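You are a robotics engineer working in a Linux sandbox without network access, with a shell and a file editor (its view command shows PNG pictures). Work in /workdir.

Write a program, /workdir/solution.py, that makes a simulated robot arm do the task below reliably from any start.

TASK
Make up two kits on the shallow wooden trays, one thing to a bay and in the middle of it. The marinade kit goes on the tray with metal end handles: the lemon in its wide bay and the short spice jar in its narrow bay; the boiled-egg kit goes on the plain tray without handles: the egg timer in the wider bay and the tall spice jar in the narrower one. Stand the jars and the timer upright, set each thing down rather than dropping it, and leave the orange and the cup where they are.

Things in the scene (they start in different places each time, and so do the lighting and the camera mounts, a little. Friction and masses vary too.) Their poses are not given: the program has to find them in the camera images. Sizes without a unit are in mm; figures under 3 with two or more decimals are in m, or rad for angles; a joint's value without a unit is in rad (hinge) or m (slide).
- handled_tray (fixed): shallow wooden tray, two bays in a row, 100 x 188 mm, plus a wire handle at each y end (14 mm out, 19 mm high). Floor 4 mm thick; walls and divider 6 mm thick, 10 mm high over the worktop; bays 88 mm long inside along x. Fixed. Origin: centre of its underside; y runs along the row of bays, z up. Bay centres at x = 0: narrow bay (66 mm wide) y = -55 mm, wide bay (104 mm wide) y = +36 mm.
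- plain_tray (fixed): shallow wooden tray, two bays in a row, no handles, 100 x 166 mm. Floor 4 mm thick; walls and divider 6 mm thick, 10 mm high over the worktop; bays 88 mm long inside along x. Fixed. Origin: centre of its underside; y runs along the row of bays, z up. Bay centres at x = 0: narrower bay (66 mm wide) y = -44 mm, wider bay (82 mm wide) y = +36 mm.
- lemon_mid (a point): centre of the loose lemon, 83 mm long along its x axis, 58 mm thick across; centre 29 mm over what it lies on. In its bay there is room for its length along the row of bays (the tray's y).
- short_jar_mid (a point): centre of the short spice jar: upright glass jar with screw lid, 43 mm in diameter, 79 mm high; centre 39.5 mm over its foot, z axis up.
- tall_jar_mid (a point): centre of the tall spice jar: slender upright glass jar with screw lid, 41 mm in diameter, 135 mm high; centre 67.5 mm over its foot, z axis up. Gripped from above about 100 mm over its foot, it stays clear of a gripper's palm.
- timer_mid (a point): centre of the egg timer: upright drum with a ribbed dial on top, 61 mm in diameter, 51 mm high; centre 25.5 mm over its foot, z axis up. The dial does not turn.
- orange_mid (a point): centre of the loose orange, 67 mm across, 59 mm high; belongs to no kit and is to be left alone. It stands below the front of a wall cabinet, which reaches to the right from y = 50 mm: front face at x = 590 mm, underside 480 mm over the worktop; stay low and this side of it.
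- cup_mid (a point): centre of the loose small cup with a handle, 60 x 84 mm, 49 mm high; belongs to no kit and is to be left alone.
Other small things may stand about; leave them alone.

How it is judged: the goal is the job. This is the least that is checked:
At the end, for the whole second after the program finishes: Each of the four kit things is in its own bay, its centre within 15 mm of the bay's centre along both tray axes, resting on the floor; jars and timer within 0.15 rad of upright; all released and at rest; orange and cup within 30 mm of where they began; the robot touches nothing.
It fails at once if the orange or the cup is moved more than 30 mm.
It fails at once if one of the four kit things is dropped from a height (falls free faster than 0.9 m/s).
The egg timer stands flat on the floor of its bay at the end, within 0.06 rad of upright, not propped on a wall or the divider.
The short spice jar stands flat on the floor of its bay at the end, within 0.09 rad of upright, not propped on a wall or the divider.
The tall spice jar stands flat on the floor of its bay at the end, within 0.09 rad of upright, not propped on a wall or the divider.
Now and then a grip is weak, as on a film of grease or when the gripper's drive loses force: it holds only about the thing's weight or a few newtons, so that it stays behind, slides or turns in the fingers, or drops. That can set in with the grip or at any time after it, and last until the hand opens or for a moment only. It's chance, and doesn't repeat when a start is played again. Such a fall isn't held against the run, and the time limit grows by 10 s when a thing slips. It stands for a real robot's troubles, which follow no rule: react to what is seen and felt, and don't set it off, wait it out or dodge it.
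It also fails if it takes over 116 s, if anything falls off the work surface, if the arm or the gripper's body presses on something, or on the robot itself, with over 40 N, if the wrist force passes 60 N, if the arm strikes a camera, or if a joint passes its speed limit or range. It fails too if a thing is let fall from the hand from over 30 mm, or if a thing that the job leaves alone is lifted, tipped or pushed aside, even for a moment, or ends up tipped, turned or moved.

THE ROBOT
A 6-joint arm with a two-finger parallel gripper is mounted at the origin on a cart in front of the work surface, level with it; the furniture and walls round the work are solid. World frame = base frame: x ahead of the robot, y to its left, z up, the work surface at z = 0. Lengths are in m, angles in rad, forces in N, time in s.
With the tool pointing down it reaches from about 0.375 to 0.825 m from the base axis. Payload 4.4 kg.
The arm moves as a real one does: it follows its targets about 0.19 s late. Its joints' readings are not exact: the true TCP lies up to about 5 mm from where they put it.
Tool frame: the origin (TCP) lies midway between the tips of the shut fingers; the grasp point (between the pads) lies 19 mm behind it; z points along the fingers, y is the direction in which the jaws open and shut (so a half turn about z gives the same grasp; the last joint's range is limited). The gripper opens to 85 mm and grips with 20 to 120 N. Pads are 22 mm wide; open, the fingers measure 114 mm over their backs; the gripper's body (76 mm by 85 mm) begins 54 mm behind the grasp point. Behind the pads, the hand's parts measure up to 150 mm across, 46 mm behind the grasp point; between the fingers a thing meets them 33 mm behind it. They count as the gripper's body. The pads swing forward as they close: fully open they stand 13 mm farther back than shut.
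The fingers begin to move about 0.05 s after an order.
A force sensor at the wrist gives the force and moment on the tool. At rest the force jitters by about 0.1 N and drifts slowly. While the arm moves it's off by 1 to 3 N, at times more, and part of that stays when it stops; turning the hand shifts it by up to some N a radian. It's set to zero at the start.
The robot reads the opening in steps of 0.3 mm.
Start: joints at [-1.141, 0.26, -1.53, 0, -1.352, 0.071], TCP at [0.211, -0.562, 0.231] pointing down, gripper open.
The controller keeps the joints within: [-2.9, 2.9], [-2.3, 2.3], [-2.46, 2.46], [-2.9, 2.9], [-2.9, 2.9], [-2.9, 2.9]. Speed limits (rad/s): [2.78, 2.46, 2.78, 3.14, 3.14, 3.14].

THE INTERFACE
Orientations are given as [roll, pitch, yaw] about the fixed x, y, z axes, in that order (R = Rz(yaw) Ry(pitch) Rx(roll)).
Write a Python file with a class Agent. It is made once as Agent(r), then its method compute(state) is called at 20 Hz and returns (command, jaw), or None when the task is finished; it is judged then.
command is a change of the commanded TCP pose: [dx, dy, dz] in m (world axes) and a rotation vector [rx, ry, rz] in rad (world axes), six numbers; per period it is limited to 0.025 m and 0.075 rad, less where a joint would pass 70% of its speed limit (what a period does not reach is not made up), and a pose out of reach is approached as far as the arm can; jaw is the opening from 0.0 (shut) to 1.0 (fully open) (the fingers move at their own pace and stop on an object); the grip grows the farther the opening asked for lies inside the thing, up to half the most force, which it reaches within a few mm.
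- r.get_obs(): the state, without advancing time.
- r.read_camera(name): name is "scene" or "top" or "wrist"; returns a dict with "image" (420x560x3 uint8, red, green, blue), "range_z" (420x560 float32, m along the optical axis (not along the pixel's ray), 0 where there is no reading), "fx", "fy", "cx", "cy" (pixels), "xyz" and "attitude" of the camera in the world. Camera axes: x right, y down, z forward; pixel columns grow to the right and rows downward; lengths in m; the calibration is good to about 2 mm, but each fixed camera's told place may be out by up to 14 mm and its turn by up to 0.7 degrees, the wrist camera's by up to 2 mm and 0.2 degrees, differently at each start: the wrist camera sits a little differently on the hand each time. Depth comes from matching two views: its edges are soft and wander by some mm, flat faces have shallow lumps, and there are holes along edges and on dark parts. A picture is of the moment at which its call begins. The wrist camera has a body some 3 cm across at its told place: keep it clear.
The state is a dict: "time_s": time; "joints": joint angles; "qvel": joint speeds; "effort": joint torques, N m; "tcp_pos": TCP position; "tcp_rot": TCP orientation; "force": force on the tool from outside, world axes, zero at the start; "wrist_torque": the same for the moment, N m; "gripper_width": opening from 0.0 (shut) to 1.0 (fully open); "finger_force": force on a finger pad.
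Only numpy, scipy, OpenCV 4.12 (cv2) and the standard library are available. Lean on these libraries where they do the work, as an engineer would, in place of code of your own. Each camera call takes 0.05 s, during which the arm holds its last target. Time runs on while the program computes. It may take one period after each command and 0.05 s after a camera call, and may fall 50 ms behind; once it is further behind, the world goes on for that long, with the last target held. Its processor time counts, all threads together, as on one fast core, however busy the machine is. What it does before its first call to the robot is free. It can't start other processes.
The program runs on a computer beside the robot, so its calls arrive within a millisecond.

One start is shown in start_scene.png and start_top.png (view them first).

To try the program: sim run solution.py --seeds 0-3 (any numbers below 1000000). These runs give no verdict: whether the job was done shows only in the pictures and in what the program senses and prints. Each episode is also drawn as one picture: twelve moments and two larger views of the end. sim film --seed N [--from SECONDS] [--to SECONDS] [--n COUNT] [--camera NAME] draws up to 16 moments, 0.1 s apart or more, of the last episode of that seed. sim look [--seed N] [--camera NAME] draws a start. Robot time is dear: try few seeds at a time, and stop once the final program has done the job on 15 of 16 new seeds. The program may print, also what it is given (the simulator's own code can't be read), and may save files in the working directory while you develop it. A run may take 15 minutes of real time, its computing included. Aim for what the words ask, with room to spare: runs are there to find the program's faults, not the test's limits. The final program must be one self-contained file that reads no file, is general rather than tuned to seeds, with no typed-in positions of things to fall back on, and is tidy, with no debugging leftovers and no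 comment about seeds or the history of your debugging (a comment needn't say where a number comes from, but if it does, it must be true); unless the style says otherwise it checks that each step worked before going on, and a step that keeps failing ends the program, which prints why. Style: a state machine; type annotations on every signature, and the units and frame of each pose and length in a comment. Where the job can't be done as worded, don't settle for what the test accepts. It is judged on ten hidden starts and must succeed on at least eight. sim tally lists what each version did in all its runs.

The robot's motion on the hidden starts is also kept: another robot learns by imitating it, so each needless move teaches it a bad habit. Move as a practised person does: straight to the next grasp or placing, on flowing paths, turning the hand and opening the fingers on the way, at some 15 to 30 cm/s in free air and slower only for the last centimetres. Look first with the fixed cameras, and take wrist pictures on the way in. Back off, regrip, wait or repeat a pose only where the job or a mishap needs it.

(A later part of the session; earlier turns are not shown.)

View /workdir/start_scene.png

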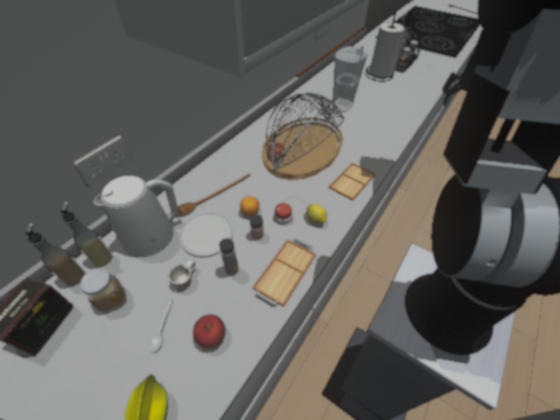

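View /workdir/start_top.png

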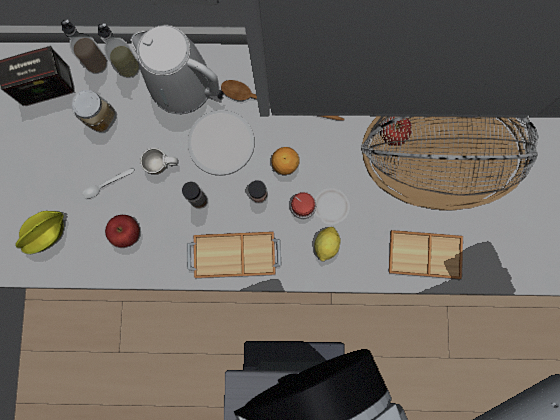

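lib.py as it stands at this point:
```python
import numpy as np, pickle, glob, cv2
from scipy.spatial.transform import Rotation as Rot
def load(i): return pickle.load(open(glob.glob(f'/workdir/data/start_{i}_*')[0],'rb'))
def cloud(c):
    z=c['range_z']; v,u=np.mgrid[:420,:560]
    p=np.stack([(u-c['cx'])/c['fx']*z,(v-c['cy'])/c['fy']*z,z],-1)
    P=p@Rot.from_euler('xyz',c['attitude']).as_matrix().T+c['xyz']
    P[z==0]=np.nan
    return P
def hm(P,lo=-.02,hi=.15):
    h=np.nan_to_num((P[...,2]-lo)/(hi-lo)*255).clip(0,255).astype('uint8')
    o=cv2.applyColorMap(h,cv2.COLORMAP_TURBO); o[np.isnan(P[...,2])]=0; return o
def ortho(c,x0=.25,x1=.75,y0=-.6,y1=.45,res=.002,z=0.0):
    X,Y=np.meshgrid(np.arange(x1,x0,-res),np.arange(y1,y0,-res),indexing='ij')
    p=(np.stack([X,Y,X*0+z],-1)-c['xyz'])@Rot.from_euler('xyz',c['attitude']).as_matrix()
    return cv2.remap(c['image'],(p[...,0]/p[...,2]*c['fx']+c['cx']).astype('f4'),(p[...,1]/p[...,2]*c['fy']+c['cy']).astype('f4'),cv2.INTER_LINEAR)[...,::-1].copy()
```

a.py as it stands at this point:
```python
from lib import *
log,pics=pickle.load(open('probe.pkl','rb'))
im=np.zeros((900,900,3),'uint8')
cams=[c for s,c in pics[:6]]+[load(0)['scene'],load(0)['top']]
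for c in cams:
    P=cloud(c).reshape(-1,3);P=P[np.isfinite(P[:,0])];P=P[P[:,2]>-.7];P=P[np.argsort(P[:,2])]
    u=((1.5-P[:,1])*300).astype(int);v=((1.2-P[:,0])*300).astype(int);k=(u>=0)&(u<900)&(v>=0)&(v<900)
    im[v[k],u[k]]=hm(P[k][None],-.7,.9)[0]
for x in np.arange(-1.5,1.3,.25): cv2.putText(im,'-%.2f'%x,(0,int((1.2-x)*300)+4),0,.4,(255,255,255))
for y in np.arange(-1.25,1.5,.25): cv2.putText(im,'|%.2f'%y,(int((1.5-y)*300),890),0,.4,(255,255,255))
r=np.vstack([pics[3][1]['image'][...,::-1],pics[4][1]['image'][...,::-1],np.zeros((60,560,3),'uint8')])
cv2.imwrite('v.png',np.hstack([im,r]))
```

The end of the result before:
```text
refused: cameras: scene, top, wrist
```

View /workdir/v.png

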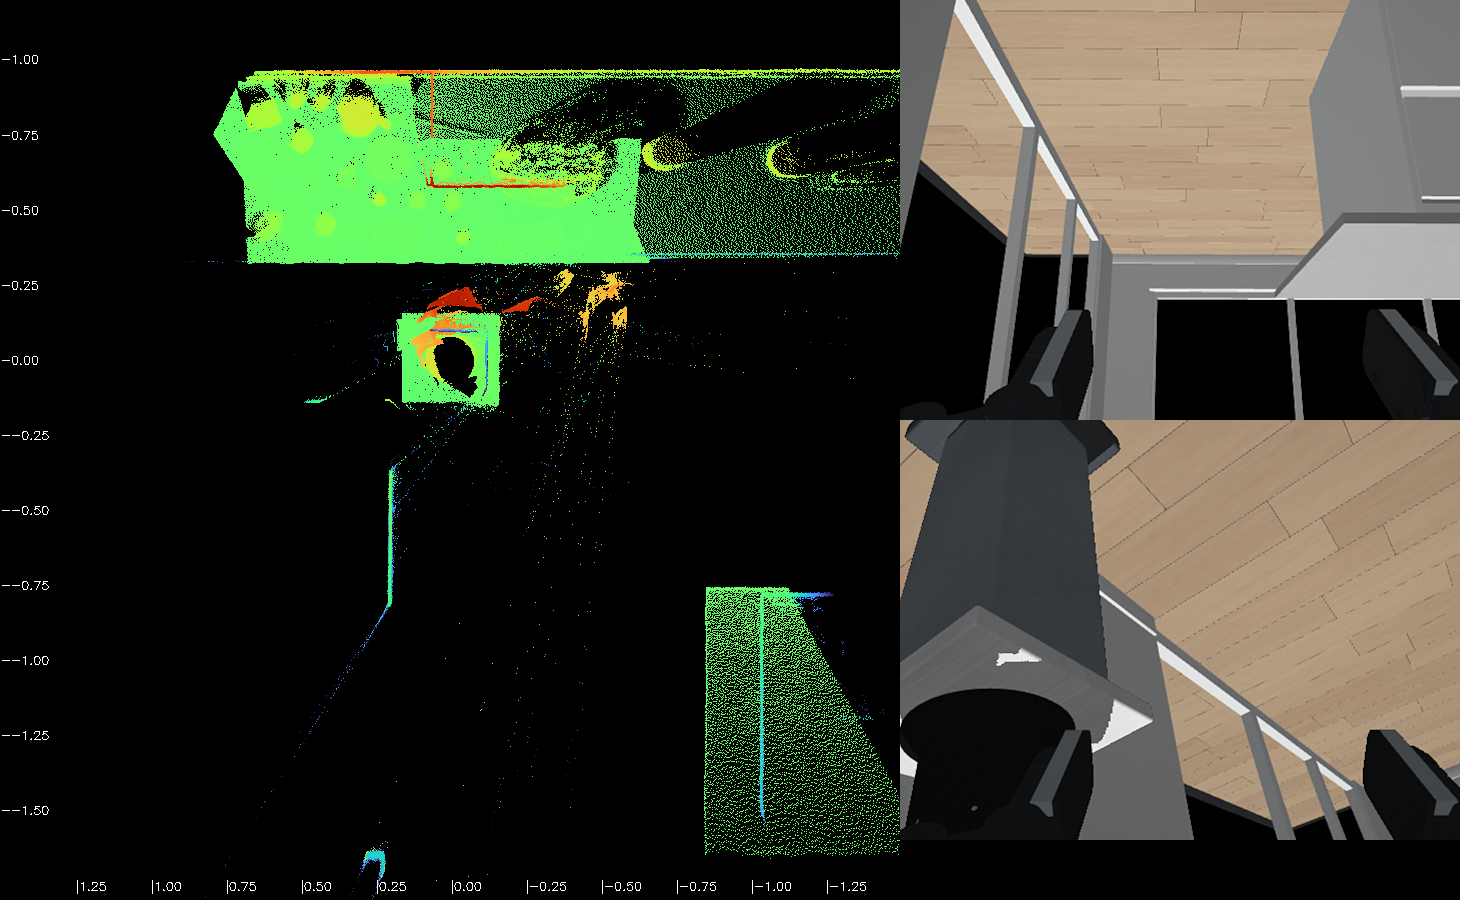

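```bash
cd /workdir; cat >> lib.py <<'E'
np.set_printoptions(precision=4,suppress=True,linewidth=150)
OFF=np.array([[0,0,.345],[0,.021,.3758],[0,0,0],[0,-.0638,.5142],[0,0,0],[0,0,.3652]])
def fk(q):
    R=np.eye(3);p=np.zeros(3);out=[]
    for a,s,qq,o in zip('zyyzyz',(1,1,-1,1,-1,1),q,OFF):
        R=R@Rot.from_euler(a,s*qq).as_matrix();out.append((p.copy(),R));p=p+R@o
    return out,p,R@np.diag([-1,-1,1])
def ik(p,R,q0=(0,0,-2,0,-1.1,0)):
    from scipy.optimize import least_squares
    def f(q):
        _,a,b=fk(q);return np.r_[a-p,Rot.from_matrix(b@R.T).as_rotvec()]
    return least_squares(f,q0).x
E
cat > a.py <<'E'
from lib import *
log,pics=pickle.load(open('probe.pkl','rb'))
print(fk(log[0]['joints'])[1],log[0]['tcp_pos'])
def R(y,p=0,r=0): return Rot.from_euler('z',y)*Rot.from_euler('xyz',[np.pi+r,p,0])
for p,r in [((.43,-.05,.2),R(0)),((.44,.05,.2),R(0)),((.45,.16,.2),R(0)),((.42,.16,.2),R(0)),((.42,.1,.203),R(0,0,.09)),((.42,.06,.205),R(0,0,.15)),((.42,.03,.206),R(0,0,.19)),((.40,.11,.03),R(0)),((.40,.11,.09),R(0)),((.40,.11,.15),R(0)),((.40,.2,.15),R(0)),((.40,.0,.17),R(0))]:
    print(p,ik(np.array(p),r.as_matrix()))
ims=[]
def plot(P,i,j,c,lim=.5):
    im=np.zeros((500,500,3),'uint8');P=P[np.argsort(P[:,c])]
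    u=((P[:,i]+lim)*250/lim).astype(int);v=((lim-P[:,j])*250/lim).astype(int);k=(u>=0)&(u<500)&(v>=0)&(v<500)
    im[v[k],u[k]]=hm(P[k][None][...,[0,0,c]],-.3,.5)[0]
    im[::50,::3]=120;im[::3,::50]=120;im[250]=im[:,250]=200
    return im
A=[];W=[]
for l in log+[dict(joints=load(i)['state']['joints'],cams=load(i)) for i in range(3)]:
    if 'cams' in l:
        F,_,_=fk(l['joints'])
        for n in('top','scene'):
            P=cloud(l['cams'][n]);z=l['cams'][n]['range_z']
            ok=cv2.morphologyEx(z,cv2.MORPH_GRADIENT,np.ones((3,3)))<.015
            P=P[ok&np.isfinite(P[...,0])];P=P[(P[:,2]>.2)&(P[:,0]<.585)]
            A.append((P-F[1][0])@F[1][1]); W.append((P-F[3][0]-F[3][1]@OFF[3])@F[3][1])
A=np.vstack(A);W=np.vstack(W);A=A[np.abs(A[:,0])<.25];W=W[np.linalg.norm(W,axis=1)<.2]
V=[]
for s,c in pics:
    P=cloud(c);ok=cv2.morphologyEx(c['range_z'],cv2.MORPH_GRADIENT,np.ones((3,3)))<.03
    P=P[ok&np.isfinite(P[...,0])];V.append(P[(P[:,2]>-.8)&(P[:,0]<.0)])
V=np.vstack(V)
cv2.imwrite('v.png',np.vstack([np.hstack([plot(A,0,2,1),plot(A,1,2,0),plot(A,0,1,2)]),np.hstack([plot(V,0,1,2),plot(W,0,2,1,.25),plot(W,1,2,0,.25)])]))
E
python3 a.py
```

View /workdir/v.png

```text
[ 0.2105 -0.5616  0.2306] [ 0.2106 -0.5615  0.2307]
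(0.43, -0.05, 0.2) [-0.0167 -0.1627 -2.0308  0.     -1.2735 -0.0167]
(0.44, 0.05, 0.2) [ 0.21   -0.1345 -2.0058 -0.     -1.2703  0.21  ]
(0.45, 0.16, 0.2) [ 0.4314 -0.0386 -1.9163  0.     -1.2639  0.4314]
(0.42, 0.16, 0.2) [ 0.4594 -0.116  -1.989  -0.     -1.2685  0.4594]
(0.42, 0.1, 0.203) [ 0.2588 -0.1857 -2.0364  0.0911 -1.269   0.2326]
(0.42, 0.06, 0.205) [ 0.1132 -0.2005 -2.0424  0.1553 -1.286   0.0705]
(0.42, 0.03, 0.206) [ 0.0062 -0.1942 -2.0348  0.197  -1.3048 -0.0461]
(0.4, 0.11, 0.03) [ 0.3717  0.0384 -2.2174 -0.     -0.8858  0.3717]
(0.4, 0.11, 0.09) [ 0.3717 -0.0754 -2.1865 -0.     -1.0304  0.3717]
(0.4, 0.11, 0.15) [ 0.3717 -0.1625 -2.1342 -0.     -1.1699  0.3717]
(0.4, 0.2, 0.15) [ 0.5595 -0.0707 -2.0509 -0.     -1.1614  0.5595]
(0.4, 0.0, 0.17) [ 0.1072 -0.2296 -2.1492 -0.     -1.222   0.1072]
```

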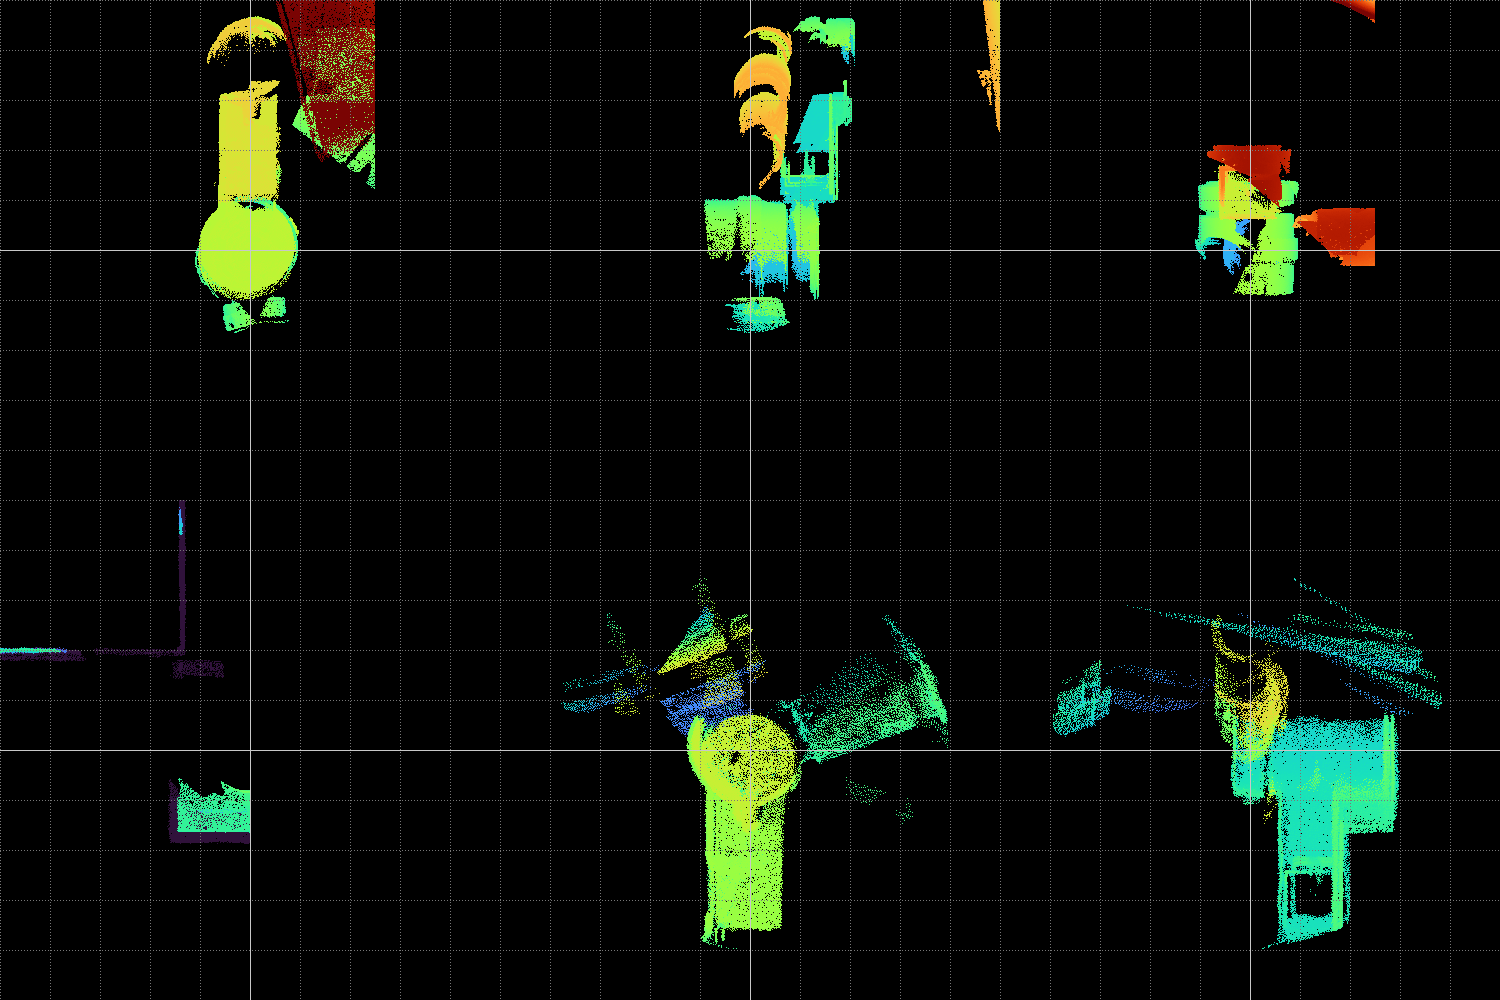

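```bash
cd /workdir; cat > a.py <<'E'
from lib import *
log,pics=pickle.load(open('probe.pkl','rb'))
def pts(c):
    P=cloud(c);z=c['range_z'];g=cv2.morphologyEx(z,cv2.MORPH_GRADIENT,np.ones((3,3)))
    k=np.isfinite(P[...,0])&(g<.02*z)
    return P[k],c['image'][k]
ims=[]
for name,xy,idx,top in [('timer',(.53,.22),(9,10,11),.051),('short',(.53,.09),(9,10,11),.079),('tall',(.51,-.025),(8,12),.135),('lemon',(.42,-.065),(7,8,12),.058)]:
    im=np.full((900,450,3),255,'uint8')
    for i in idx:
        P,C=pts(pics[i][1]);fl=np.median(P[np.abs(P[:,2])<.008,2]);P[:,2]-=fl
        k=(np.linalg.norm(P[:,:2]-xy,axis=1)<.06)&(P[:,2]>.004)&(P[:,2]<top+.01);P,C=P[k],C[k]
        T=P[P[:,2]>(top-.005 if name!='lemon' else .03)]
        if len(T)<10: continue
        (cx,cy),(w,h),a=cv2.minAreaRect(T[:,:2].astype('f4'));print(name,i,fl,cx,cy,w,h,np.percentile(T[:,2],[10,50,98]),np.median(C[P[:,2]>top-.005],0))
        if name=='lemon':
            e=np.linalg.eigh(np.cov(T[:,:2].T))[1][:,1];D=P-[cx,cy,.029];hh=D[:,:2]@e;r=np.sqrt((D**2).sum(1)-hh**2);hh=hh+.05
        else: r=np.hypot(P[:,0]-cx,P[:,1]-cy);hh=P[:,2]
        im[(899-hh*6000).astype(int).clip(0,899),(r*6000).astype(int).clip(0,449)]=C[:,::-1]
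    im[899::-60,::4]=0;im[::4,::60]=0;ims.append(im)
cv2.imwrite('v.png',np.hstack(ims))
for i in range(4):
    P,_=pts(load(i)['top']);P=P[(P[:,2]>.45)&(P[:,0]>.5)&(P[:,2]<.7)&(P[:,0]<.65)]
    print([ (round(y,2),round(np.percentile(P[abs(P[:,1]-y)<.005,0],5),3)) for y in np.arange(-.1,.1,.015) if (abs(P[:,1]-y)<.005).sum()>5],P[:,2].min())
E
python3 a.py | sed 's/np.float64//g'
```

View /workdir/v.png

```text
timer 9 0.0038080748758498872 0.5455793738365173 0.21609269082546234 0.04747064411640167 0.03202451765537262 [0.0473 0.049  0.0507] [178.  69.  60.]
timer 10 0.0037910419565928 0.539993405342102 0.2216726541519165 0.04886126518249512 0.04731886461377144 [0.0476 0.049  0.0507] [175.  67.  59.]
timer 11 0.0034285732638019706 0.538706362247467 0.22104069590568542 0.04549836739897728 0.05005190521478653 [0.0478 0.0493 0.0511] [172.  66.  58.]
short 9 0.0038080748758498872 0.5449694991111755 0.09456335753202438 0.03729042410850525 0.037893325090408325 [0.0777 0.0786 0.08  ] [43. 44. 46.]
short 10 0.0037910419565928 0.5441891551017761 0.09631384909152985 0.0373062863945961 0.03129785880446434 [0.0777 0.0786 0.0801] [41. 41. 43.]
short 11 0.0034285732638019706 0.5426569581031799 0.0931214690208435 0.03862651810050011 0.029797730967402458 [0.0776 0.0786 0.0801] [38. 39. 41.]
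tall 8 0.0033649838290319423 0.5199546217918396 -0.01840897649526596 0.03655007481575012 0.027223918586969376 [0.1339 0.1347 0.136 ] [41. 42. 44.]
tall 12 0.0031712445614020535 0.5174570679664612 -0.01652493327856064 0.03544657304883003 0.03604521602392197 [0.1339 0.1348 0.1361] [42. 43. 45.]
lemon 7 0.003287107656387872 0.4433291554450989 -0.06290028989315033 0.07058769464492798 0.050742026418447495 [0.0371 0.0501 0.0575] [207. 189.  71.]
lemon 8 0.0033649838290319423 0.44228219985961914 -0.059220775961875916 0.060255590826272964 0.061085931956768036 [0.0409 0.0512 0.0575] [102.  91.  34.]
lemon 12 0.0031712445614020535 0.4453035891056061 -0.056785598397254944 0.056214697659015656 0.059925395995378494 [0.0396 0.051  0.0575] [101.  91.  35.]
[((-0.1), (0.577)), ((-0.08), (0.577)), ((-0.07), (0.577)), ((-0.06), (0.576)), ((-0.04), (0.577)), ((-0.03), (0.576)), ((-0.01), (0.576)), ((0.0), (0.577)), ((0.02), (0.577)), ((0.04), (0.577)), ((0.05), (0.577)), ((0.06), (0.581))] 0.49354949414384
[((-0.1), (0.592)), ((-0.08), (0.592)), ((-0.07), (0.592)), ((-0.06), (0.592)), ((-0.04), (0.593)), ((-0.03), (0.592)), ((-0.01), (0.592)), ((0.0), (0.593)), ((0.02), (0.593)), ((0.04), (0.593)), ((0.05), (0.598))] 0.5068865875837524
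[((-0.1), (0.592)), ((-0.08), (0.592)), ((-0.07), (0.592)), ((-0.06), (0.592)), ((-0.04), (0.592)), ((-0.03), (0.593)), ((-0.01), (0.593)), ((0.0), (0.593)), ((0.02), (0.593)), ((0.04), (0.593)), ((0.05), (0.598)), ((0.06), (0.599))] 0.5128353174586161
[((-0.1), (0.588)), ((-0.08), (0.588)), ((-0.07), (0.587)), ((-0.06), (0.587)), ((-0.04), (0.588)), ((-0.03), (0.587)), ((-0.01), (0.587)), ((0.0), (0.588)), ((0.02), (0.588)), ((0.04), (0.587)), ((0.05), (0.591))] 0.5031310169445322
```

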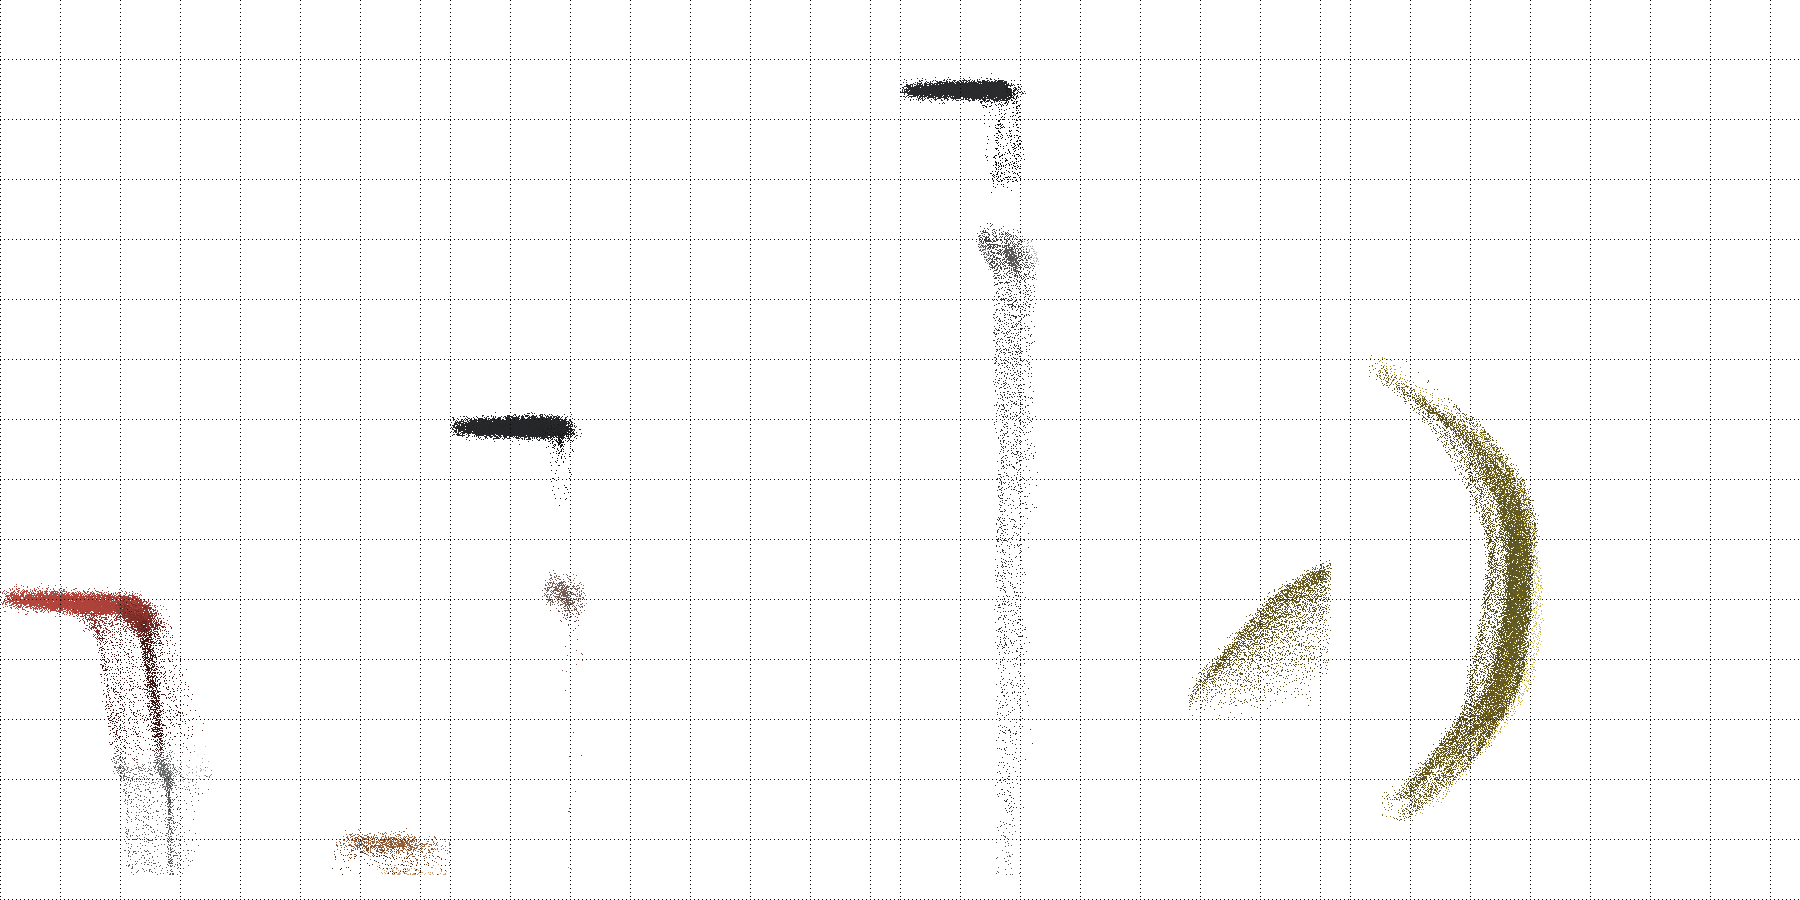

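```bash
cd /workdir; cat > a.py <<'E'
from lib import *
log,pics=pickle.load(open('probe.pkl','rb'))
o=[np.vstack([pics[i][1]['image'][...,::-1],hm(cloud(pics[i][1]),-.01,.15)]) for i in (8,9,10)]
cv2.imwrite('v.png',np.hstack(o))
for l in log:
    if 11<l['time_s']<11.7 or 15.5<l['time_s']<16 or 18.4<l['time_s']<19.4: print(round(l['time_s'],2),round(l['gripper_width'],3),l['finger_force'])
E
python3 a.py
```

View /workdir/v.png

```text
11.05 0.934 0.0
11.1 0.857 0.0
11.15 0.776 0.0
11.2 0.706 0.0
11.25 0.699 0.0
11.3 0.699 0.0
11.35 0.699 0.0
11.4 0.699 0.0
11.45 0.699 0.0
11.5 0.699 0.0
11.55 0.699 0.0
11.6 0.699 0.0
11.65 0.699 0.0
15.6 0.299 0.0
15.65 0.232 0.0
15.7 0.144 0.0
15.75 0.056 0.0
15.8 0.004 0.0
15.85 0.0 0.0
15.9 0.0 0.0
15.95 0.0 0.0
18.5 0.0 0.0
18.55 0.07 0.0
18.6 0.155 0.0
18.65 0.242 0.0
18.7 0.33 0.0
18.75 0.418 0.0
18.8 0.506 0.0
18.85 0.594 0.0
18.9 0.681 0.0
18.95 0.766 0.0
19.0 0.847 0.0
19.05 0.924 0.0
19.1 0.991 0.0
19.15 1.001 0.0
19.2 1.001 0.0
19.25 1.001 0.0
19.3 1.001 0.0
19.35 1.001 0.0
```

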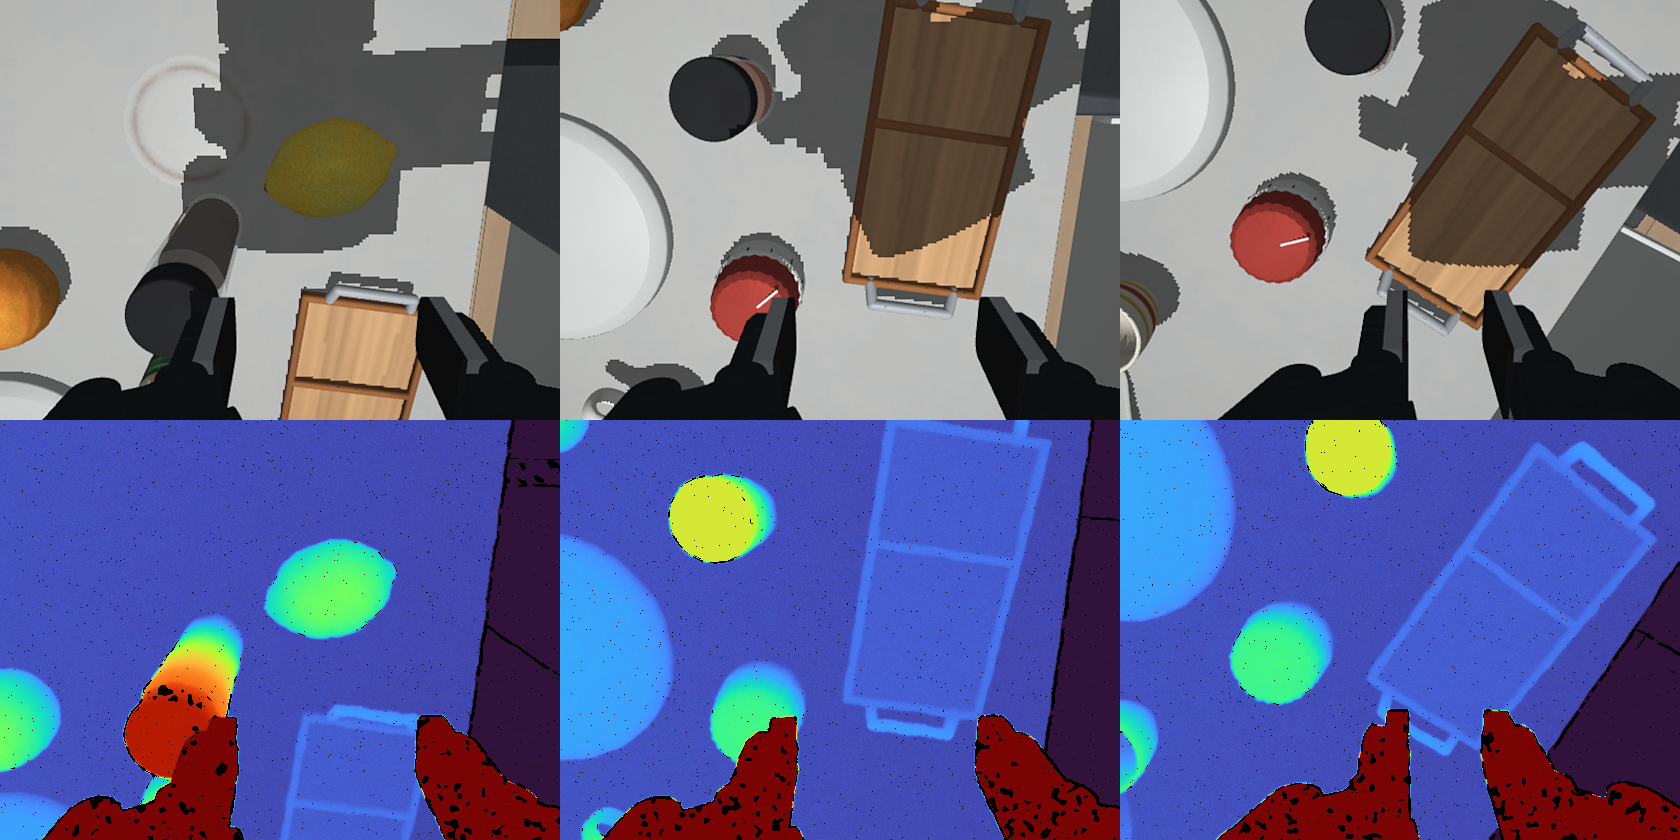

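```bash
cd /workdir; cat > solution.py <<'E'
"""Make up the marinade kit and the boiled-egg kit on their trays.

The top camera finds the things and the trays; wrist pictures taken on the move refine them
and watch the thing in the hand. A state machine (Agent) fetches one thing after another.

Units are m, rad, N and s. "World" is the base frame as the arm's own readings give it: x ahead,
y left, z up, the worktop within a few mm of z = 0. "Tool" has its origin at the TCP, z along
the fingers and y along the jaws' travel.
"""
from __future__ import annotations

import itertools
from collections import deque
from dataclasses import dataclass, field, replace
from enum import Enum, auto
from typing import Any, Callable

import cv2
import numpy as np
from scipy import ndimage
from scipy.interpolate import BSpline
from scipy.optimize import least_squares
from scipy.spatial.transform import Rotation

cv2.setNumThreads(1)

Array = np.ndarray
UP = np.array([0.0, 0.0, 1.0])  # world
PERIOD = 0.05  # s

# The arm.
SHOULDER_HEIGHT, UPPER_ARM, FOREARM, WRIST_TO_TCP = 0.345, 0.3758, 0.5142, 0.3652  # m
FOREARM_OFFSET, TOOL_OFFSET = 0.021, 0.0638  # m, to the left of the base axis / back to the right
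JOINT_RANGE = np.array([2.9, 2.3, 2.46, 2.9, 2.9, 2.9])  # rad
JOINT_SPEED = np.array([2.78, 2.46, 2.78, 3.14, 3.14, 3.14])  # rad/s
# Plan view of the elbow housing: circles of ELBOW_RADIUS at (ahead, left) of the elbow, m.
ELBOW_OUTLINE = np.array([[0.0, 0.18], [-0.03, 0.18], [-0.055, 0.175], [-0.06, 0.14]])
ELBOW_RADIUS = 0.03  # m
WRIST_HOUSING = np.array([0.0, 0.06, 0.12])  # m along the fifth joint's axis from the tool axis
WRIST_RADIUS = 0.06  # m, of the wrist housing and the forearm

# The hand.
STROKE = 0.085  # m, widest opening
PAD_DEPTH = 0.019  # m from the TCP back to the grasp point
PALM_ROOM = 0.027  # m that a thing may reach behind the grasp point
SQUEEZE = 0.016  # m that the ordered opening lies inside a gripped thing
# Covering spheres: x, y, z (m, tool), radius (m), share of the opening that is added to y.
HAND = np.array(
    [[0.0, s * 0.011, z, 0.011, s * 0.5] for s in (-1, 1) for z in (-0.012, -0.03)]
    + [[0.0, s * 0.016, -0.05, 0.016, s * 0.5] for s in (-1, 1)]
    + [[0.0, s * 0.02, -0.072, 0.02, s * 0.42] for s in (-1, 1)]
    + [[x, y, -0.088, 0.016, 0.0] for x in (-0.024, 0.024) for y in (-0.022, 0.022)]
    + [[0.0, 0.0, -0.074, 0.022, 0.0], [0.0, 0.0, -0.118, 0.045, 0.0], [0.0, 0.0, -0.18, 0.045, 0.0]]
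    + [[0.0, 0.0, -0.26, 0.045, 0.0], [0.078, -0.012, -0.142, 0.022, 0.0]]
)

# The room (m, world).
CABINET_CORNER = np.array([0.59, 0.06, 0.48])  # the cabinet lies ahead, right of and above this
WALL_CORNER = np.array([-0.135, 0.197])  # x, y: a wall lies behind and to the left of this
WORK_AREA = np.array([[0.33, -0.65], [0.74, 0.5]])  # lowest and highest x, y searched

# Clearances kept in free air, m.
THING_MARGIN, ROOM_MARGIN, CARRY_HEIGHT = 0.02, 0.014, 0.032

FREE_SPEED, TURN_SPEED, ACCELERATION = 0.27, 1.1, 0.65  # m/s, rad/s, m/s^2
TOUCH_SPEED = 0.022  # m/s while feeling for the floor of a bay
OVERTRAVEL = 0.007  # m that a set-down may go below the expected floor
TOUCH_FORCE, BUMP_FORCE, FIRM_GRIP = 3.0, 14.0, 15.0  # N
LOOK_INTERVAL = 0.3  # s between wrist pictures
BAY_TOLERANCE = 0.0105  # m from the middle of the bay, along each tray axis
MAX_ATTEMPTS = 5  # per thing
TRAY_FLOOR, TRAY_WALL, TRAY_WIDTH, WALL_THICKNESS = 0.004, 0.010, 0.100, 0.006  # m


class Failure(Exception):
    """A step that cannot be made to work."""


def unit(vectors: Array) -> Array:
    return vectors / np.maximum(np.linalg.norm(vectors, axis=-1, keepdims=True), 1e-9)


def angle(a: Array, b: Array) -> float:
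    """Angle between two unit vectors, rad."""
    return float(np.arccos(np.clip(a @ b, -1.0, 1.0)))


def swing(a: Array, b: Array) -> Array:
    """The least rotation that takes unit vector a to b, as a matrix."""
    return Rotation.from_rotvec(unit(np.cross(a, b)) * angle(a, b)).as_matrix()


def spins(angles: Array, axis: Array = UP) -> Array:
    """Rotation matrices for each of the angles (rad) about one unit axis."""
    return Rotation.from_rotvec(np.outer(angles, axis)).as_matrix()


def ease(share: Array) -> Array:
    share = np.clip(share, 0.0, 1.0)
    return share * share * (3.0 - 2.0 * share)


@dataclass(frozen=True)
class Pose:
    """A TCP pose, or a stack of them."""

    pos: Array  # m, world
    rot: Array  # matrix, tool to world

    def __getitem__(self, index: Any) -> Pose:
        return Pose(self.pos[index], self.rot[index])

    def turn_to(self, other: Pose) -> Array:
        """Rotation vector (rad, world) from this orientation to the other's."""
        return Rotation.from_matrix(other.rot @ self.rot.T).as_rotvec()


# ---------------------------------------------------------------------------------------------
# The things and the trays
# ---------------------------------------------------------------------------------------------

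class Kind:
    """A kit thing as a solid of revolution, and the bay that it belongs in."""

    CELL, REACH = 0.0005, 0.16  # m: step and half extent of the distance table

    def __init__(self, name: str, colour: str, tray: str, bay_mm: float, stands: bool,
                 outline_mm: list[tuple[float, float]]) -> None:
        """outline_mm: (radius, distance from the foot) along the side; bay_mm: y in the tray."""
        self.name, self.colour, self.tray, self.stands = name, colour, tray, stands
        self.bay = bay_mm / 1000.0  # m, tray frame
        side = np.array(outline_mm) / 1000.0
        self.radius, self.length = side[:, 0].max(), side[-1, 1]  # m
        self.top_radius = side[-1, 0]  # m
        self.rest_height = self.length / 2 if stands else self.radius  # m, centre over its support
        self.opening = min(STROKE, 2 * self.radius + 0.032)  # m, of the hand around it
        outline = np.vstack([[0.0, 0.0], side, [0.0, self.length]]) - [0.0, self.length / 2]

        size = int(2 * self.REACH / self.CELL) + 1
        solid = np.zeros((size, size), np.uint8)
        section = np.vstack([outline, outline[::-1] * [-1, 1]])
        cv2.fillPoly(solid, [np.round((section + self.REACH) / self.CELL).astype(np.int32)], 1)
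        signed = ndimage.distance_transform_edt(1 - solid) - ndimage.distance_transform_edt(solid)
        self.table = ndimage.gaussian_filter(signed, 1.0) * self.CELL

        skin = []
        for start, end in itertools.pairwise(outline):
            outward = unit(np.array([end[1] - start[1], start[0] - end[0]]))
            rings = max(1, round(np.linalg.norm(end - start) / 0.005))
            for r, h in start + np.outer((np.arange(rings) + 0.5) / rings, end - start):
                for a in np.linspace(0, 2 * np.pi, max(3, int(2 * np.pi * r / 0.005)), endpoint=False):
                    c, s = np.cos(a), np.sin(a)
                    skin.append([r * c, r * s, h, outward[0] * c, outward[0] * s, outward[1]])
        self.skin, self.normals = np.hsplit(np.array(skin), 2)  # m / unit, own frame (z = axis)


KINDS = (
    Kind("lemon", "yellow", "handled", 36, False,
         [(2, 0), (6, 4.5), (13, 9.5), (20.5, 16.5), (26, 26.5), (28.5, 37), (28.5, 46),
          (26, 56.5), (20.5, 66.5), (13, 73.5), (6, 78.5), (2, 83)]),
    Kind("short jar", "dark", "handled", -55, True,
         [(21, 0), (21, 50), (17.5, 57), (17.5, 62), (20, 63), (20, 79)]),
    Kind("egg timer", "red", "plain", 36, True, [(30, 0), (30, 20), (28, 22), (25, 50.5)]),
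    Kind("tall jar", "dark", "plain", -44, True,
         [(20, 0), (20, 105), (16.5, 112), (16.5, 117), (19.5, 118), (19.5, 135)]),
)


@dataclass(frozen=True)
class Solid:
    """A kit thing at a pose; in the world unless its holder says that it is in the tool frame."""

    kind: Kind
    centre: Array  # m
    axis: Array  # unit vector from foot to top, or along the lemon

    def distance(self, points: Array) -> Array:
        """Signed distance (m) of points (m, same frame) from the surface."""
        offset = points - self.centre
        along = offset @ self.axis
        across = np.sqrt(np.maximum(np.einsum("...i,...i", offset, offset) - along**2, 0.0))
        cells = (np.stack([along, across]) + Kind.REACH) / Kind.CELL
        return ndimage.map_coordinates(self.kind.table, cells, order=1, mode="nearest")

    def spheres(self) -> tuple[Array, Array]:
        """Centres and radii (m) of spheres that stand in for it when it is carried."""
        half = max(self.kind.length / 2 - (0.7 if self.kind.stands else 1.0) * self.kind.radius, 0.0)
        steps = np.linspace(-half, half, int(2 * half / 0.03) + 2)
        return self.centre + np.outer(steps, self.axis), np.full(len(steps), self.kind.radius)

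    def to_tool(self, hand: Pose) -> Solid:
        return Solid(self.kind, (self.centre - hand.pos) @ hand.rot, self.axis @ hand.rot)

    def to_world(self, hand: Pose) -> Solid:
        return Solid(self.kind, hand.pos + hand.rot @ self.centre, hand.rot @ self.axis)

    def settled(self, tolerance: float) -> Solid:
        """The same with a lean below the tolerance (rad) put down to noise."""
        if not self.kind.stands:
            return replace(self, axis=unit(self.axis * [1, 1, 0]))
        return replace(self, axis=UP) if angle(self.axis, UP) < tolerance else self


def half_height(kind: Kind, axis_z: Array) -> Array:
    """Height (m) of a thing's centre over its lowest point, given its axis's vertical part."""
    level = np.sqrt(np.maximum(1.0 - axis_z**2, 0.0))
    if kind.stands:
        return np.abs(axis_z) * kind.length / 2 + level * kind.radius
    return np.hypot(axis_z * kind.length / 2, level * kind.radius)


@dataclass
class Thing:
    """What is known about one kit thing."""

    solid: Solid  # world
    refined: bool = False  # measured by the wrist camera since it last moved
    lost: bool = False
    placed: bool = False
    attempts: int = 0


@dataclass
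class Tray:
    length: float  # m
    divider: float  # m, y of its middle in the tray frame
    handles: bool
    pose: Array = field(default_factory=lambda: np.zeros(3))  # x, y (m) and yaw (rad), world
    base: float = 0.0  # m, world z of the worktop under it
    refined: bool = False  # measured by the wrist camera

    def axes(self) -> Array:
        """Rotation matrix, tray to world."""
        return spins(self.pose[2:])[0]

    def local(self, points: Array, pose: Array | None = None) -> Array:
        """x, y (m, tray frame) of points (m, world), for its own or a trial pose."""
        x, y, yaw = self.pose if pose is None else pose
        return (points[..., :2] - [x, y]) @ np.array([[np.cos(yaw), -np.sin(yaw)], [np.sin(yaw), np.cos(yaw)]])

    def wall_offsets(self, local: Array) -> Array:
        """Distances (m) of tray-frame points from the middle lines of the side and cross walls."""
        x, y = np.abs(local[..., 0]), local[..., 1]
        side, end = (TRAY_WIDTH - WALL_THICKNESS) / 2, (self.length - WALL_THICKNESS) / 2
        from_cross = np.minimum(np.abs(np.abs(y) - end), np.abs(y - self.divider))
        return np.stack([np.hypot(x - side, np.maximum(np.abs(y) - end, 0.0)),
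                         np.hypot(from_cross, np.maximum(x - side, 0.0))])

    def rim_distance(self, points: Array) -> Array:
        """Rough distance (m) of points (m, world) from the walls and handles."""
        local = self.local(points)
        height = points[..., 2] - self.base
        gap = np.hypot(np.maximum(self.wall_offsets(local).min(0) - WALL_THICKNESS / 2, 0.0),
                       np.maximum(height - TRAY_WALL, 0.0))
        if self.handles:
            beside = np.abs(np.stack([local[..., 0], np.abs(local[..., 1]) - self.length / 2 - 0.006, height]))
            outside = np.maximum(np.moveaxis(beside, 0, -1) - [0.033, 0.009, 0.019], 0.0)
            gap = np.minimum(gap, np.linalg.norm(outside, axis=-1))
        return gap

    def seat(self, kind: Kind) -> Solid:
        """The thing as it should rest in its bay (world)."""
        row = self.axes()[:, 1]
        centre = np.array([*self.pose[:2], self.base + TRAY_FLOOR + kind.rest_height]) + kind.bay * row
        return Solid(kind, centre, UP if kind.stands else row)

    def holds(self, solid: Solid) -> bool:
        """Whether the thing rests on the floor in the middle of its bay."""
        error = np.abs((solid.centre - self.seat(solid.kind).centre) @ self.axes())
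        upright = not solid.kind.stands or angle(solid.axis, UP) < 0.1
        return bool(error[:2].max() < BAY_TOLERANCE and error[2] < 0.006 and upright)


# ---------------------------------------------------------------------------------------------
# Seeing
# ---------------------------------------------------------------------------------------------

class View:
    """One picture as coloured points (m, world), levelled on the worktop and without the hand."""

    def __init__(self, shot: dict[str, Any], hand: Pose, opening: float, floor: float,
                 shift: Array | None) -> None:
        """shift (m, world) corrects a fixed camera, which is also brought to the height floor (m).

        The wrist camera has no shift, and measures the worktop's height itself.
        """
        self.close = shift is None
        self.tolerance = 0.005 if self.close else 0.01  # m of depth that still count as agreeing
        self.focal, self.middle = np.array([shot["fx"], shot["fy"]]), np.array([shot["cx"], shot["cy"]])
        self.origin = np.array(shot["xyz"]) + (0.0 if self.close else shift)  # m, world
        self.rot = Rotation.from_euler("xyz", shot["attitude"]).as_matrix()
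        self.image = shot["image"]
        self.depth = cv2.medianBlur(shot["range_z"], 3)
        steepness = cv2.morphologyEx(self.depth, cv2.MORPH_GRADIENT, np.ones((3, 3), np.uint8))
        sound = steepness < 14.0 * self.depth / shot["fx"]
        step = 3 if self.close else 1
        rows, columns = (step * index for index in np.nonzero(sound[::step, ::step]))
        depth = self.depth[rows, columns]
        rays = np.column_stack([(columns - shot["cx"]) / shot["fx"] * depth,
                                (rows - shot["cy"]) / shot["fy"] * depth, depth])
        self.floor = floor  # m, world z of the worktop
        worktop = self._level(rays[::7] @ self.rot.T + self.origin)
        colours = self.image[rows, columns].astype(np.float32) + 1.0
        self.white = unit(np.median(colours[::7][worktop], axis=0)) * np.sqrt(3) if worktop.any() else np.ones(3)
        points = rays @ self.rot.T + self.origin
        x, y, z = ((points - hand.pos) @ hand.rot).T
        slack = 0.002 if self.close else 0.015
        fingers = (np.abs(x) < 0.02 + slack) & (np.abs(y) > opening / 2 - slack) & (z < slack)
        body = (np.abs(x) < 0.05) & (z < slack - 0.052)
        keep = ~((fingers | body) & (np.abs(y) < 0.09)) & (points[:, 0] > 0.3) & (points[:, 2] > -0.03)
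        self.points, self.colours = points[keep], colours[keep] / self.white
        self.height = self.points[:, 2] - self.floor  # m over the worktop

    def _level(self, points: Array) -> Array:
        """Correct the camera's pose from the worktop among the points; return which those are."""
        near = (np.abs(points[:, 2]) < (0.012 if self.close else 0.04)) & (points[:, 0] > WORK_AREA[0, 0])
        near &= np.linalg.norm(points[:, :2], axis=1) < 0.9
        if near.sum() < 300:
            return near
        if self.close:
            low = np.percentile(points[near, 2], 20)
            worktop = near & (points[:, 2] < low + 0.0025)
            if abs(low - self.floor) < 0.003 or worktop.sum() > 0.6 * near.sum():
                self.floor = float(np.median(points[worktop, 2]))
            return worktop
        basis = np.column_stack([points[:, :2] - self.origin[:2], np.ones(len(points))])
        worktop = near
        for band in (0.012, 0.007, 0.005, 0.004):
            plane = np.linalg.lstsq(basis[worktop], points[worktop, 2], rcond=None)[0]
            worktop = near & (np.abs(points[:, 2] - basis @ plane) < band)
        self.rot = swing(unit(np.array([-plane[0], -plane[1], 1.0])), UP) @ self.rot
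        self.origin = self.origin + (self.floor - plane[2]) * UP
        return worktop

    def pixels(self, points: Array) -> tuple[Array, Array]:
        """Column and row, and depth (m), of points (m, world)."""
        seen = (points - self.origin) @ self.rot
        return seen[..., :2] / np.maximum(seen[..., 2:], 1e-3) * self.focal + self.middle, seen[..., 2]

    def evidence(self, solid: Solid) -> tuple[float, float]:
        """Shares of the solid's near side that the picture confirms, and that it sees through."""
        frame = swing(UP, solid.axis)
        skin = solid.kind.skin @ frame.T + solid.centre
        facing = np.einsum("ij,ij->i", solid.kind.normals @ frame.T, unit(self.origin - skin)) > 0.45
        pixels, expected = self.pixels(skin[facing])
        columns, rows = np.round(pixels).astype(int).T
        inside = (columns >= 0) & (columns < self.depth.shape[1]) & (rows >= 0) & (rows < self.depth.shape[0])
        excess = self.depth[rows[inside], columns[inside]] - expected[inside]
        count = max(facing.sum(), 1)
        return (np.abs(excess) < self.tolerance).sum() / count, (excess > 2 * self.tolerance).sum() / count

    def around(self, solid: Solid, reach: float) -> Array:
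        """The raised points within reach (m) of a solid."""
        points = self.points[self.height > TRAY_WALL + 0.004]
        points = points[np.abs(points - solid.centre).max(1) < solid.kind.length / 2 + solid.kind.radius + reach]
        return points[solid.distance(points) < reach]


def has_colour(colours: Array, name: str) -> Array:
    red, green, blue = colours.T
    if name == "yellow":
        return (green > 0.76 * red) & (blue < 0.62 * green)
    if name == "red":
        return (green < 0.6 * red) & (blue > 0.65 * green)
    if name == "wood":
        return red - blue > 0.07 * (red + green + blue)
    return (colours.max(1) < 85) & (colours.min(1) > 0.7 * colours.max(1))


def fit(start: Solid, points: Array, shifts: Array, turns: Array) -> Solid:
    """Move a solid onto points (m), along the unit vectors in shifts and about those in turns."""
    points = points[::len(points) // 350 + 1]
    count = len(shifts)
    leans = np.cross(turns, start.axis) if len(turns) else np.zeros((0, 3))

    def moved(x: Array) -> Solid:  # x in mm, and in mm at a lever of 30 mm
        return Solid(start.kind, start.centre + x[:count] @ shifts / 1000, unit(start.axis + x[count:] @ leans / 30))

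    def residuals(x: Array) -> Array:
        return np.concatenate([1000 * moved(x).distance(points), 0.1 * x])

    return moved(least_squares(residuals, np.zeros(count + len(turns)), loss="cauchy", f_scale=2.0,
                               x_scale=5.0, max_nfev=14, ftol=2e-3).x)


def fit_free(start: Solid, points: Array, lean_tolerance: float) -> Solid:
    """Fit a loose thing; a lean below the tolerance (rad) is taken for none."""
    turns = swing(UP, start.axis).T[:2] if start.kind.stands else UP[None]
    leaning = fit(start, points, np.eye(3), turns)
    solid = leaning.settled(lean_tolerance)
    return solid if angle(solid.axis, leaning.axis) < 0.02 else fit(solid, points, np.eye(3), np.zeros((0, 3)))


def clusters(view: View, usable: Array) -> list[Array]:
    """Indices of the usable points of each separate raised object in the work area."""
    cell = 0.005  # m
    inside = ((view.points[:, :2] > WORK_AREA[0]) & (view.points[:, :2] < WORK_AREA[1])).all(1)
    index = np.flatnonzero(usable & inside & (view.height > 0.024) & (view.height < 0.2))
    cells = tuple(((view.points[index, :2] - WORK_AREA[0]) / cell).astype(int).T)
    grid = np.zeros(((WORK_AREA[1] - WORK_AREA[0]) / cell).astype(int) + 2, np.uint8)
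    grid[cells] = 1
    grid = cv2.morphologyEx(grid, cv2.MORPH_CLOSE, np.ones((2, 2), np.uint8)) | grid
    labels = cv2.connectedComponents(grid)[1][cells]
    return [index[labels == label] for label in np.flatnonzero(np.bincount(labels, minlength=1) > 30)]


def guesses(kind: Kind, points: Array, floor: float) -> list[Solid]:
    """Poses to start fitting from for an object made of points (m, world)."""
    top = np.percentile(points[:, 2], 97)
    corners = cv2.boxPoints(cv2.minAreaRect(points[:, :2].astype(np.float32))).astype(float)
    long_side, short_side = sorted(np.diff(corners[:3], axis=0), key=np.linalg.norm, reverse=True)
    if np.linalg.norm(long_side) > np.hypot(kind.length, 2 * kind.radius) + 0.06:
        return []
    found = []
    if kind.stands and -0.012 < top - floor - kind.length < 0.025:
        middle = points[points[:, 2] > top - 0.012, :2].mean(0)
        found.append(Solid(kind, np.array([*middle, top - kind.length / 2]), UP))
    if -0.01 < top - floor - 2 * kind.radius < 0.035:
        centre = np.array([*corners.mean(0), top - kind.radius])
        sides = [long_side, short_side] if kind.length < 2 * kind.radius else [long_side]
        for side, sign in itertools.product(sides, (1, -1) if kind.stands else (1,)):
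            found.append(Solid(kind, centre, sign * unit(np.array([*side, 0.0]))))
    return found


def top_end_score(view: View, index: Array, solid: Solid) -> float:
    """Positive where a lying thing's top end, rather than its foot, has the lid's or dial's colour."""
    along = (view.points[index] - solid.centre) @ solid.axis
    ends = [view.colours[index[sign * along > solid.kind.length / 2 - 0.016]] for sign in (1, -1)]
    if min(map(len, ends)) < 5:
        return 0.0
    if solid.kind.colour == "red":
        return float(has_colour(ends[0], "red").mean() - has_colour(ends[1], "red").mean())
    (top_red, _, top_blue), (foot_red, _, foot_blue) = (np.log(np.median(end, axis=0)) for end in ends)
    return float(np.clip(4 * ((foot_red - foot_blue) - (top_red - top_blue)) + foot_red - top_red, -1, 1))


def find(view: View, kind: Kind, groups: list[Array], lean_tolerance: float) -> Solid | None:
    """The pose in which the kind explains one of the clusters best, if any does well."""
    best, best_score = None, 0.0
    for index in groups:
        if has_colour(view.colours[index], kind.colour).mean() < (0.5 if kind.colour == "yellow" else 0.1):
            continue
        points = view.points[index]
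        for guess in guesses(kind, points, view.floor):
            solid = fit_free(guess, points, lean_tolerance)
            confirmed, refuted = view.evidence(solid)
            explained = (np.abs(solid.distance(points)) < view.tolerance).mean()
            if confirmed < 0.35 or refuted > 0.4 * confirmed or explained < 0.55:
                continue
            score = confirmed + explained - 2 * refuted
            if kind.stands and angle(solid.axis, UP) > 0.8:
                score += 0.25 * (top_end_score(view, index, solid) - 1.0)
            if score > best_score:
                best, best_score = solid, score
    return best


def find_trays(view: View, trays: dict[str, Tray]) -> bool:
    """Set the trays' poses from the wooden rectangles in an overhead view; False if one is missing."""
    cell = 0.002  # m
    xs, ys = (np.arange(low, high, cell) for low, high in WORK_AREA.T)
    plane = np.stack([*np.meshgrid(xs, ys, indexing="ij"), np.full((len(xs), len(ys)), view.floor + 0.007)], -1)
    pixels, expected = view.pixels(plane)
    pixels = pixels.astype(np.float32)
    picture = cv2.remap(view.image, pixels, None, cv2.INTER_LINEAR) / view.white + 1.0
    flat = np.abs(cv2.remap(view.depth, pixels, None, cv2.INTER_NEAREST) - expected) < 0.018
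    wood = (has_colour(picture.reshape(-1, 3), "wood").reshape(flat.shape) & flat).astype(np.uint8)
    wood = cv2.morphologyEx(wood, cv2.MORPH_CLOSE, np.ones((3, 3), np.uint8))
    wood = cv2.morphologyEx(wood, cv2.MORPH_OPEN, np.ones((5, 5), np.uint8))
    boxes = []
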